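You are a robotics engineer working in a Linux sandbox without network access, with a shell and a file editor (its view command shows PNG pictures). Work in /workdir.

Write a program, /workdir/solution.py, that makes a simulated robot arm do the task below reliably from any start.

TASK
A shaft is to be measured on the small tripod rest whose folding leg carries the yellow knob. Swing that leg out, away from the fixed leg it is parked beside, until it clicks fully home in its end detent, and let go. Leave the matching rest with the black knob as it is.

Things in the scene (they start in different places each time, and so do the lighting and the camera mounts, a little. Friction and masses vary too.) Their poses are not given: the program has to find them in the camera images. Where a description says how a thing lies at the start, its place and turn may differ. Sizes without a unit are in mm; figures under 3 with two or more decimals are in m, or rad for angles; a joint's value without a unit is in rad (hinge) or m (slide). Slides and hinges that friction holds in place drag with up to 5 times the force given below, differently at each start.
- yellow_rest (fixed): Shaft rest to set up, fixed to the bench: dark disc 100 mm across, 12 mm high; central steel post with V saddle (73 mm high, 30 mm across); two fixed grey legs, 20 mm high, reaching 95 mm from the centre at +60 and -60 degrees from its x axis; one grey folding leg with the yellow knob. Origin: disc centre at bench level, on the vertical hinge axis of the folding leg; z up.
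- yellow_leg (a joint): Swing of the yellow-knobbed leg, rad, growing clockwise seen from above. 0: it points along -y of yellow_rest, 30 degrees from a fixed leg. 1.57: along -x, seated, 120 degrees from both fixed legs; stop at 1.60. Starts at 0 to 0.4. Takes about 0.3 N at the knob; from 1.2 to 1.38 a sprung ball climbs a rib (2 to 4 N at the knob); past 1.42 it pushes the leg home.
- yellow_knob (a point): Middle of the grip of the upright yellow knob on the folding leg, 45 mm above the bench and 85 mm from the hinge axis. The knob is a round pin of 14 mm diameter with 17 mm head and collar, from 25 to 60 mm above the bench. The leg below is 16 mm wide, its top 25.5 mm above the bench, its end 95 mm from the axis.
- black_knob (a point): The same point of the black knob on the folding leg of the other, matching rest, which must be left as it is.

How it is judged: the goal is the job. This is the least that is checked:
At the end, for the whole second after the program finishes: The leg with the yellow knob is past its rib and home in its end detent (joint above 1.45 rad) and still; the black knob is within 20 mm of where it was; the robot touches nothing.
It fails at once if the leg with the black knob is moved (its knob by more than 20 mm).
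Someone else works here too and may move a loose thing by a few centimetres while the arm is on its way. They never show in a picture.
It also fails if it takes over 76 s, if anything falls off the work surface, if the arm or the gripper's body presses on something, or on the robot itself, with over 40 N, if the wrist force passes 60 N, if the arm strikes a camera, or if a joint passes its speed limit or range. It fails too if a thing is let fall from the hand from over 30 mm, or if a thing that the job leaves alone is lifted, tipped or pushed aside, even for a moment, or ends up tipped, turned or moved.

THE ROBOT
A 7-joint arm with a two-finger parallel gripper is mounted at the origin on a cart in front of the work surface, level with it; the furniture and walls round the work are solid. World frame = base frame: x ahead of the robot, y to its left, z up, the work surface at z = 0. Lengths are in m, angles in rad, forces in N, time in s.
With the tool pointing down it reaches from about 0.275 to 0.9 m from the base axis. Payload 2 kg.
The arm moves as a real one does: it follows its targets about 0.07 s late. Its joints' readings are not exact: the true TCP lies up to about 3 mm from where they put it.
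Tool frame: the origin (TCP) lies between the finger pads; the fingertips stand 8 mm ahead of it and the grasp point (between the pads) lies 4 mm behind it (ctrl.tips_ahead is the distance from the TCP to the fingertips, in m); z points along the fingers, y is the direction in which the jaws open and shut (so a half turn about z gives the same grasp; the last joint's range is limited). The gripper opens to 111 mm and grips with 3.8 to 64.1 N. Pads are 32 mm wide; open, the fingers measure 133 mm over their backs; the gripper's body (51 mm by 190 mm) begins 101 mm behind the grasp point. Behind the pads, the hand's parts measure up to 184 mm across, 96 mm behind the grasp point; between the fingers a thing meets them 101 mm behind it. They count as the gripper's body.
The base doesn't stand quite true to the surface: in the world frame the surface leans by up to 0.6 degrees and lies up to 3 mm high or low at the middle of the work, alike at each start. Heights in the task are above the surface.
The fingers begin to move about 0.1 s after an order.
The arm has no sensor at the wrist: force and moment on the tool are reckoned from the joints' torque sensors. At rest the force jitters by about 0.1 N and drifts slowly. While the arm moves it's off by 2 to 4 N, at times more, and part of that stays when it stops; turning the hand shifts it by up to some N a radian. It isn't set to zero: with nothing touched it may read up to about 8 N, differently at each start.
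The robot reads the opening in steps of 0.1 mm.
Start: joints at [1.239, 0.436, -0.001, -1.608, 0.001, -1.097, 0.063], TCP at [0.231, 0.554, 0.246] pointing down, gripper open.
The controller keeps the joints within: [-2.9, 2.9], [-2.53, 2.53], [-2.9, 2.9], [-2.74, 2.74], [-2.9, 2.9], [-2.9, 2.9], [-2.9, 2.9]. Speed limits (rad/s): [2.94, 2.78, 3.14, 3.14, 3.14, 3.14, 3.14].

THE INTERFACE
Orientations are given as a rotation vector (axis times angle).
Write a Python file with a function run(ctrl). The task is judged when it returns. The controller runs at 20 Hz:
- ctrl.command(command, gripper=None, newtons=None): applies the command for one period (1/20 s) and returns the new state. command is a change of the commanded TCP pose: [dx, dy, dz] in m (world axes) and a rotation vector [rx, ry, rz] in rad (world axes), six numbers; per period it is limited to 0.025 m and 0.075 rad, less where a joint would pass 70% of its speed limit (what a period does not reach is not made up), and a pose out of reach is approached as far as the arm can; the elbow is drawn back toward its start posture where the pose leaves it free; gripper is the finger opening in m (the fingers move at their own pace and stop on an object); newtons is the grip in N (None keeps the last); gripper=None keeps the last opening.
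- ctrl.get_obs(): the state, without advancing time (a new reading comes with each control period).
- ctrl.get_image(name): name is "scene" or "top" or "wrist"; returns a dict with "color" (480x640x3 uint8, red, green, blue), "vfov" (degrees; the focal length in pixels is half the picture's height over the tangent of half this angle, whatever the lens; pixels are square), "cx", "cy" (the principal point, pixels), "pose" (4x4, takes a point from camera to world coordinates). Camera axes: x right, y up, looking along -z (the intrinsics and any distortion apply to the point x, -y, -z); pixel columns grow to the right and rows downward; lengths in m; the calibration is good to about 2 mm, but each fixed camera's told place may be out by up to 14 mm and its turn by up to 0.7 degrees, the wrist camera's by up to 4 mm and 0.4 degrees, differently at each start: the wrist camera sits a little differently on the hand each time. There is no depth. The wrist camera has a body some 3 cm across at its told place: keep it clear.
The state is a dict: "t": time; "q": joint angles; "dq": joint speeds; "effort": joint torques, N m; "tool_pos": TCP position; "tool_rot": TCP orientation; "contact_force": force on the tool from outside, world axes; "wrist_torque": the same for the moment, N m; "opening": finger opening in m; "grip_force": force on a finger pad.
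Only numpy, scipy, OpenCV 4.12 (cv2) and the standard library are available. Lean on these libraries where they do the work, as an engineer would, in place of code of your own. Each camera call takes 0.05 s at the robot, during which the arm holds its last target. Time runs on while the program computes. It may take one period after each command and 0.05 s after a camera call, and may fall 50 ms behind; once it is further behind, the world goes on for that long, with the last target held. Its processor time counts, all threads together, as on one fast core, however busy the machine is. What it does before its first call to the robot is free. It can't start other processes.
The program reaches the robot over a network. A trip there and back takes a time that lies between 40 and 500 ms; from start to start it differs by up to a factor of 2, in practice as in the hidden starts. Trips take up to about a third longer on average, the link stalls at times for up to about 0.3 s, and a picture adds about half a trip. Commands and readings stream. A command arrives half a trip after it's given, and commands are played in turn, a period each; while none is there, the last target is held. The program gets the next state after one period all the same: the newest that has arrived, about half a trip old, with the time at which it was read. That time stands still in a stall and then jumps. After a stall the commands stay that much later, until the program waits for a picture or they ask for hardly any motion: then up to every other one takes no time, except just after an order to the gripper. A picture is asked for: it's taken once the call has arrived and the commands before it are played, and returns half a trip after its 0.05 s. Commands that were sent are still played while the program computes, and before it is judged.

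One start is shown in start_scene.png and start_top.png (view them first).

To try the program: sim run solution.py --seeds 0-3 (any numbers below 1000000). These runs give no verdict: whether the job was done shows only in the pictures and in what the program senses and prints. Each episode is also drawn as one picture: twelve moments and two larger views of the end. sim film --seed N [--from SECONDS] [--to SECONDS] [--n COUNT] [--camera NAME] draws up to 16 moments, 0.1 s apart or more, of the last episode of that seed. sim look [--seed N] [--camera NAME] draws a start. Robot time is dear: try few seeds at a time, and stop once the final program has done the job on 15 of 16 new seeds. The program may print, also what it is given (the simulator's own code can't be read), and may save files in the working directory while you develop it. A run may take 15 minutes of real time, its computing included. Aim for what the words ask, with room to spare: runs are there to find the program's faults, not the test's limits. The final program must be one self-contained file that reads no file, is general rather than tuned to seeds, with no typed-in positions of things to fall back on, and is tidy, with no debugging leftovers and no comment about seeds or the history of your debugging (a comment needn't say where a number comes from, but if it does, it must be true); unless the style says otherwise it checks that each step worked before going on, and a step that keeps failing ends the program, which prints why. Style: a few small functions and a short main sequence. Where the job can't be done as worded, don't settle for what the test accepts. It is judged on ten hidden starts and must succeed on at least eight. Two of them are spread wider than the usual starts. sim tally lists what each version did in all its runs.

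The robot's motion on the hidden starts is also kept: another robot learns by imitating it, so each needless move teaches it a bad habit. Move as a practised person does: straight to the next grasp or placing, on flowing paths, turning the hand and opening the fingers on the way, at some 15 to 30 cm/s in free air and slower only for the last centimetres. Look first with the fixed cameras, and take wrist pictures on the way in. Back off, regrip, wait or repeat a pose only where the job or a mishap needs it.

View /workdir/start_scene.png

View /workdir/start_top.png

```bash
cd /workdir; ls -la; sim --help; sim run --help; sim look --help; sim film --help
```

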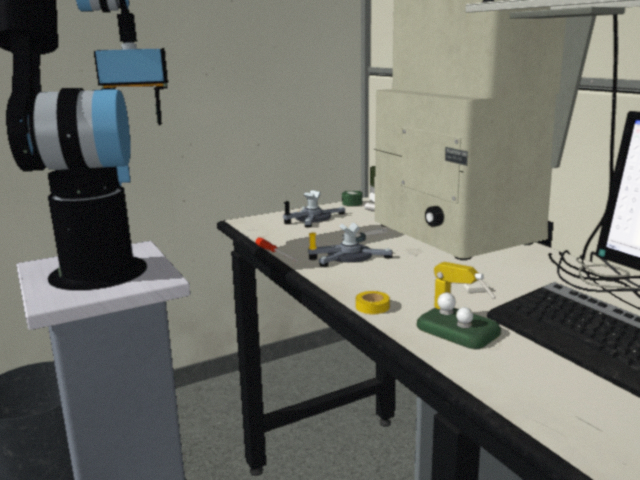

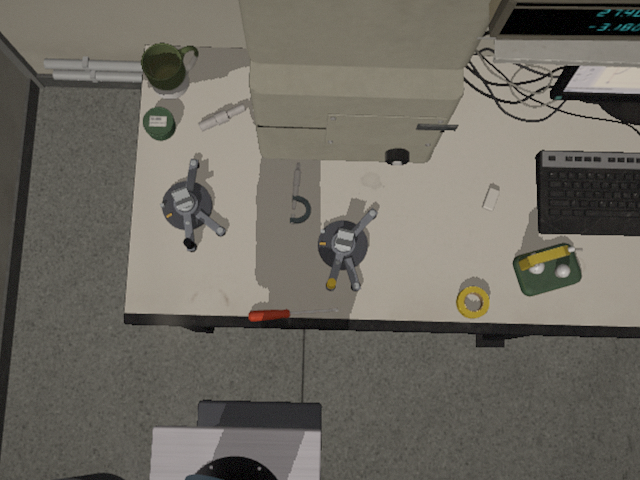

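```text
total 920
drwxr-xr-x  3 agent agent   4096 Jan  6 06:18 .
drwxr-xr-x 23 root  root    4096 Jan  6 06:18 ..
drwxr-xr-x  2 agent agent   4096 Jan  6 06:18 pics
-rw-r--r--  1 agent agent 474687 Jan  1  1970 start_scene.png
-rw-r--r--  1 agent agent 453771 Jan  1  1970 start_top.png
usage: sim [-h] {run,look,film,tally} ...

positional arguments:
  {run,look,film,tally}

options:
  -h, --help            show this help message and exit
usage: sim run [-h] [--seeds SEEDS] [--film] program

positional arguments:
  program

options:
  -h, --help     show this help message and exit
  --seeds SEEDS
  --film
usage: sim look [-h] [--seed SEED] [--camera CAMERA]

options:
  -h, --help       show this help message and exit
  --seed SEED
  --camera CAMERA
usage: sim film [-h] [--seed SEED] [--from START] [--to STOP] [--n N]
                [--camera CAMERA]

options:
  -h, --help       show this help message and exit
  --seed SEED
  --from START
  --to STOP
  --n N
  --camera CAMERA
```

```bash
cd /workdir; for s in 1 2 3 4 5 6; do sim look --seed $s --camera top; done; sim look --seed 1 --camera wrist; sim look --seed 1; ls pics; nproc; python3 -c "import cv2,scipy;print(cv2.__version__)"
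```

```text
picture: /workdir/pics/look_1.png
picture: /workdir/pics/look_2.png
picture: /workdir/pics/look_3.png
picture: /workdir/pics/look_4.png
picture: /workdir/pics/look_5.png
picture: /workdir/pics/look_6.png
picture: /workdir/pics/look_7.png
picture: /workdir/pics/look_8.png
look_1.png
look_2.png
look_3.png
look_4.png
look_5.png
look_6.png
look_7.png
look_8.png
4
4.12.0
```

```bash
cd /workdir; python3 -c "
import cv2,numpy as np
I=[cv2.imread(f'pics/look_{i}.png') for i in range(1,9)]
print([i.shape for i in I])
cv2.imwrite('m.png',np.vstack([np.hstack(I[0:3]),np.hstack(I[3:6])]))
"
```

View /workdir/m.png

View /workdir/pics/look_7.png

View /workdir/pics/look_8.png

```text
[(480, 640, 3), (480, 640, 3), (480, 640, 3), (480, 640, 3), (480, 640, 3), (480, 640, 3), (480, 640, 3), (480, 640, 3)]
```

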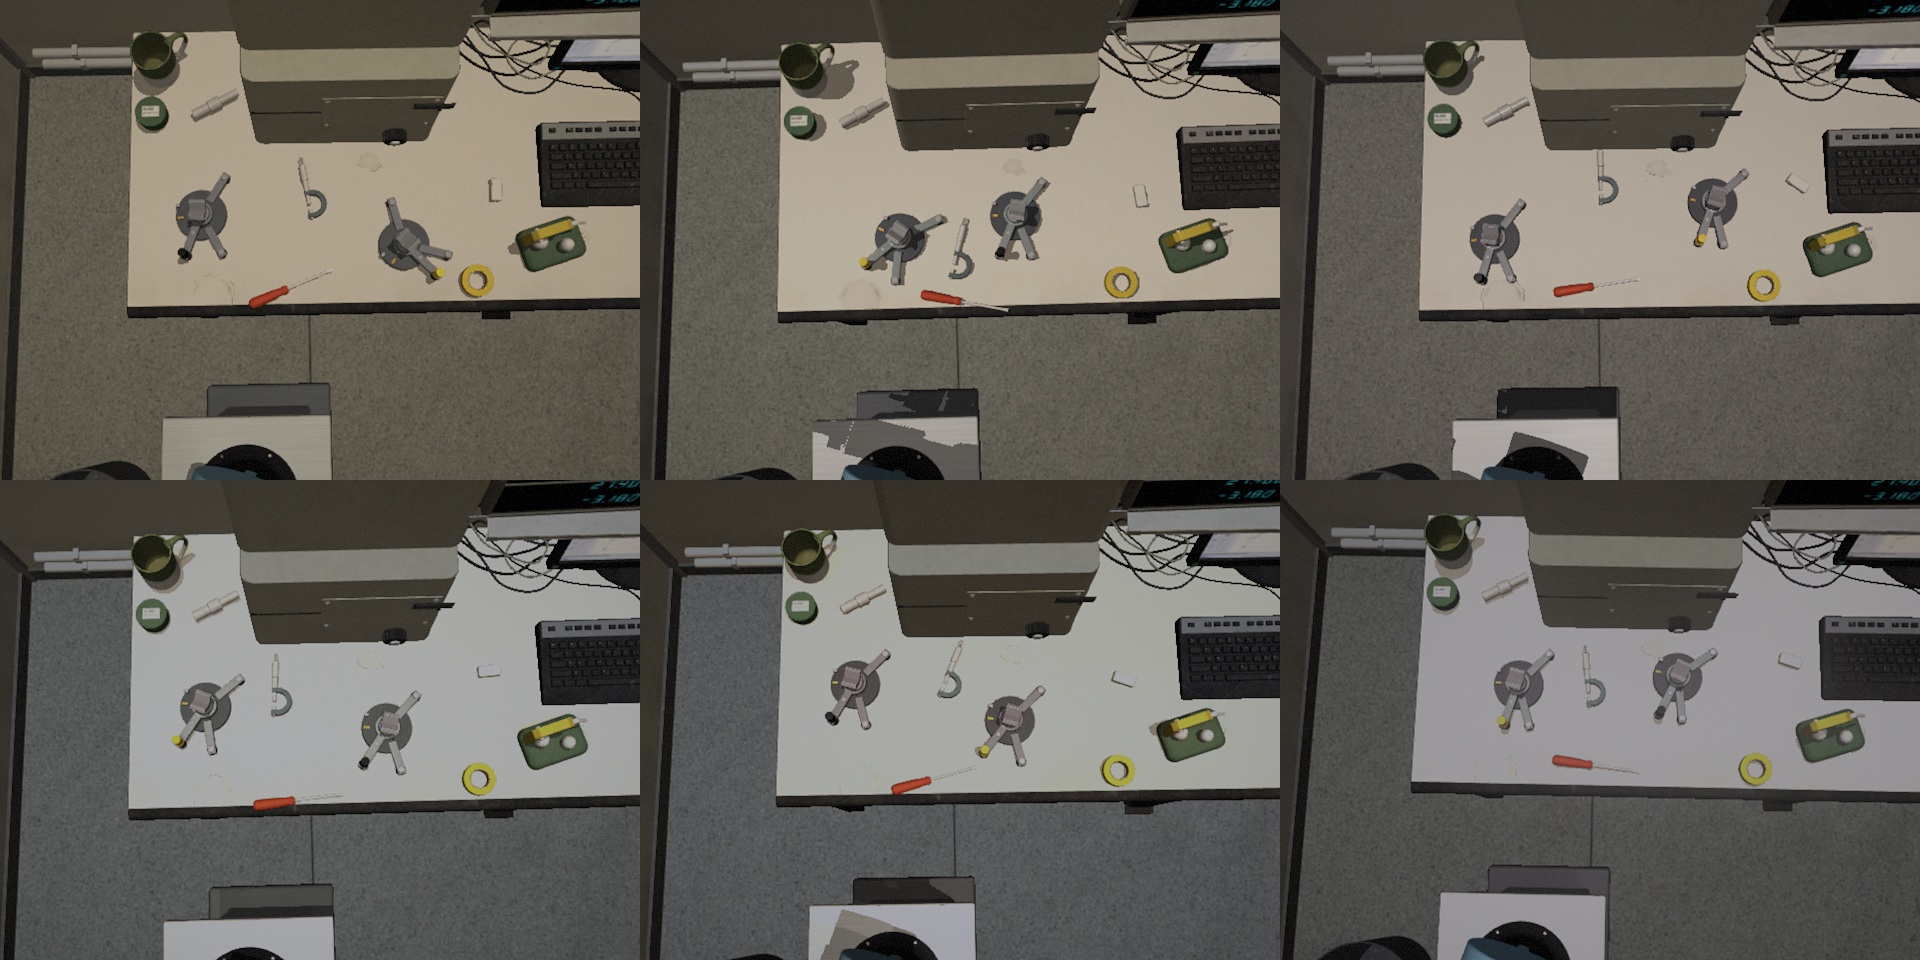

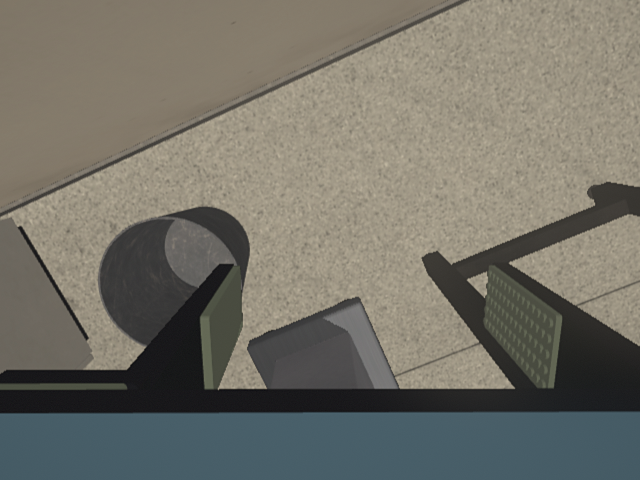

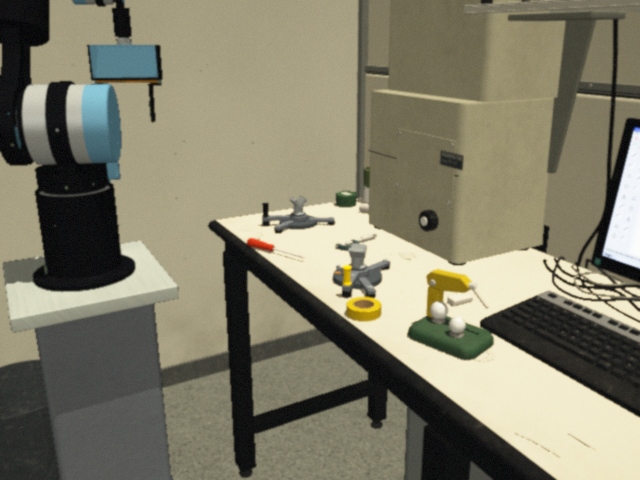

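```bash
cd /workdir; mkdir -p data; cat > probe.py <<'E'
import numpy as np, pickle, time, os
def run(ctrl):
    np.set_printoptions(precision=4,suppress=True)
    o=ctrl.get_obs(); print(o, ctrl.tips_ahead, [a for a in dir(ctrl) if a[0]!='_'])
    d={'obs':o}
    for n in ('top','scene','wrist'):
        im=ctrl.get_image(n); d[n]=im
        print(n,{k:v for k,v in im.items() if k!='color'}, ctrl.get_obs()['t'])
    pickle.dump(d,open('data/p%d.pkl'%len(os.listdir('data')),'wb'))
E
sim run probe.py --seeds 1-2; ls data
```

```bash
cd /workdir; for s in $(seq 7 30); do sim look --seed $s --camera top >/dev/null; done; ls pics; python3 -c "
import cv2,numpy as np
I=[cv2.imread(f'pics/look_{i}.png')[100:340,110:590] for i in range(9,33)]
cv2.imwrite('m.png',np.vstack([np.hstack(I[k:k+4]) for k in range(0,24,4)]))
"
```

View /workdir/m.png

```text
seed 1: ran (2.79 s)
  peaks (forces smoothed over 0.04 s; joint_speed as a share of its limit): {'wrist_N': 0.02, 'joint_speed': 0.0}
  printed:
    {'t': 0.0, 'q': array([ 1.2394,  0.437 , -0.0011, -1.6082,  0.0007, -1.0971,  0.063 ]), 'dq': array([-0.0009, -0.0001,  0.001 ,  0.0008,  0.0007,  0.001 ,  0.0002]), 'effort': array([  1.3587, -39.9687,  -0.8952,  16.9566,  -0.7726,   0.6478,
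            -0.2024]), 'tool_pos': array([0.2312, 0.5536, 0.246 ]), 'tool_rot': array([ 2.6145,  1.7412, -0.0011]), 'contact_force': array([ 0.099 , -3.7093, -1.2836]), 'wrist_torque': array([-0.1733,  0.0595, -0.2039]), 'grip_force': 0.0, 'opening': 0.11114199999999999} 0.008 ['MotionError', 'command', 'get_image', 'get_obs', 'tips_ahead']
    top {'vfov': 38.16160256309885, 'cx': 316.15134553729627, 'cy': 239.98853237331468, 'pose': array([[-0.0188,  0.9884, -0.1508,  0.27  ],
           [-0.9998, -0.02  , -0.0063, -0.131 ],
           [-0.0092,  0.1506,  0.9885,  1.3475],
           [ 0.    ,  0.    ,  0.    ,  1.    ]])} 0.3583
    scene {'vfov': 43.697486399473284, 'cx': 328.1652682414854, 'cy': 226.2408708832411, 'pose': array([[ 0.8724,  0.1411, -0.4681, -0.126 ],
           [-0.4889,  0.25  , -0.8358, -1.2702],
           [-0.0009,  0.9579,  0.2871,  0.4527],
           [ 0.    ,  0.    ,  0.    ,  1.    ]])} 0.85
    wrist {'vfov': 55.95388987321768, 'cx': 319.45372169416294, 'cy': 238.1006268295749, 'pose': array([[ 0.9221,  0.377 ,  0.0868,  0.2378],
           [-0.3869,  0.8984,  0.2078,  0.627 ],
           [ 0.0004, -0.2252,  0.9743,  0.4345],
           [ 0.    ,  0.    ,  0.    ,  1.    ]])} 1.35
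seed 2: ran (2.78 s)
  peaks (forces smoothed over 0.04 s; joint_speed as a share of its limit): {'wrist_N': 0.02, 'joint_speed': 0.0}
  printed:
    {'t': 0.0, 'q': array([ 1.2394,  0.437 , -0.0011, -1.6082,  0.0007, -1.0971,  0.063 ]), 'dq': array([ 0.0006,  0.0003,  0.0006, -0.0008,  0.0006,  0.0005, -0.0001]), 'effort': array([  0.3539, -41.9863,  -2.2699,  16.9385,  -1.2286,  -0.0132,
            -0.0527]), 'tool_pos': array([0.2312, 0.5536, 0.246 ]), 'tool_rot': array([ 2.6145,  1.7412, -0.001 ]), 'contact_force': array([-0.1746, -0.6869, -4.4278]), 'wrist_torque': array([ 0.1939,  0.2924, -0.0546]), 'grip_force': 0.0, 'opening': 0.11114199999999999} 0.008 ['MotionError', 'command', 'get_image', 'get_obs', 'tips_ahead']
    top {'vfov': 38.16160256309885, 'cx': 316.15134553729627, 'cy': 239.98853237331468, 'pose': array([[-0.0302,  0.9843, -0.1739,  0.263 ],
           [-0.9994, -0.0329, -0.0122, -0.1427],
           [-0.0177,  0.1734,  0.9847,  1.3852],
           [ 0.    ,  0.    ,  0.    ,  1.    ]])} 0.3333
    scene {'vfov': 43.697486399473284, 'cx': 328.1652682414854, 'cy': 226.2408708832411, 'pose': array([[ 0.8746,  0.1371, -0.4651, -0.1529],
           [-0.4849,  0.2556, -0.8364, -1.2848],
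           [ 0.0042,  0.957 ,  0.29  ,  0.458 ],
           [ 0.    ,  0.    ,  0.    ,  1.    ]])} 0.825
    wrist {'vfov': 55.95388987321768, 'cx': 319.45372169416294, 'cy': 238.1006268295749, 'pose': array([[ 0.9221,  0.377 ,  0.0868,  0.2378],
           [-0.3869,  0.8984,  0.2078,  0.627 ],
           [ 0.0004, -0.2252,  0.9743,  0.4345],
           [ 0.    ,  0.    ,  0.    ,  1.    ]])} 1.3333
2 run
p0.pkl
p1.pkl
```

```text
look_1.png
look_10.png
look_11.png
look_12.png
look_13.png
look_14.png
look_15.png
look_16.png
look_17.png
look_18.png
look_19.png
look_2.png
look_20.png
look_21.png
look_22.png
look_23.png
look_24.png
look_25.png
look_26.png
look_27.png
look_28.png
look_29.png
look_3.png
look_30.png
look_31.png
look_32.png
look_4.png
look_5.png
look_6.png
look_7.png
look_8.png
look_9.png
```

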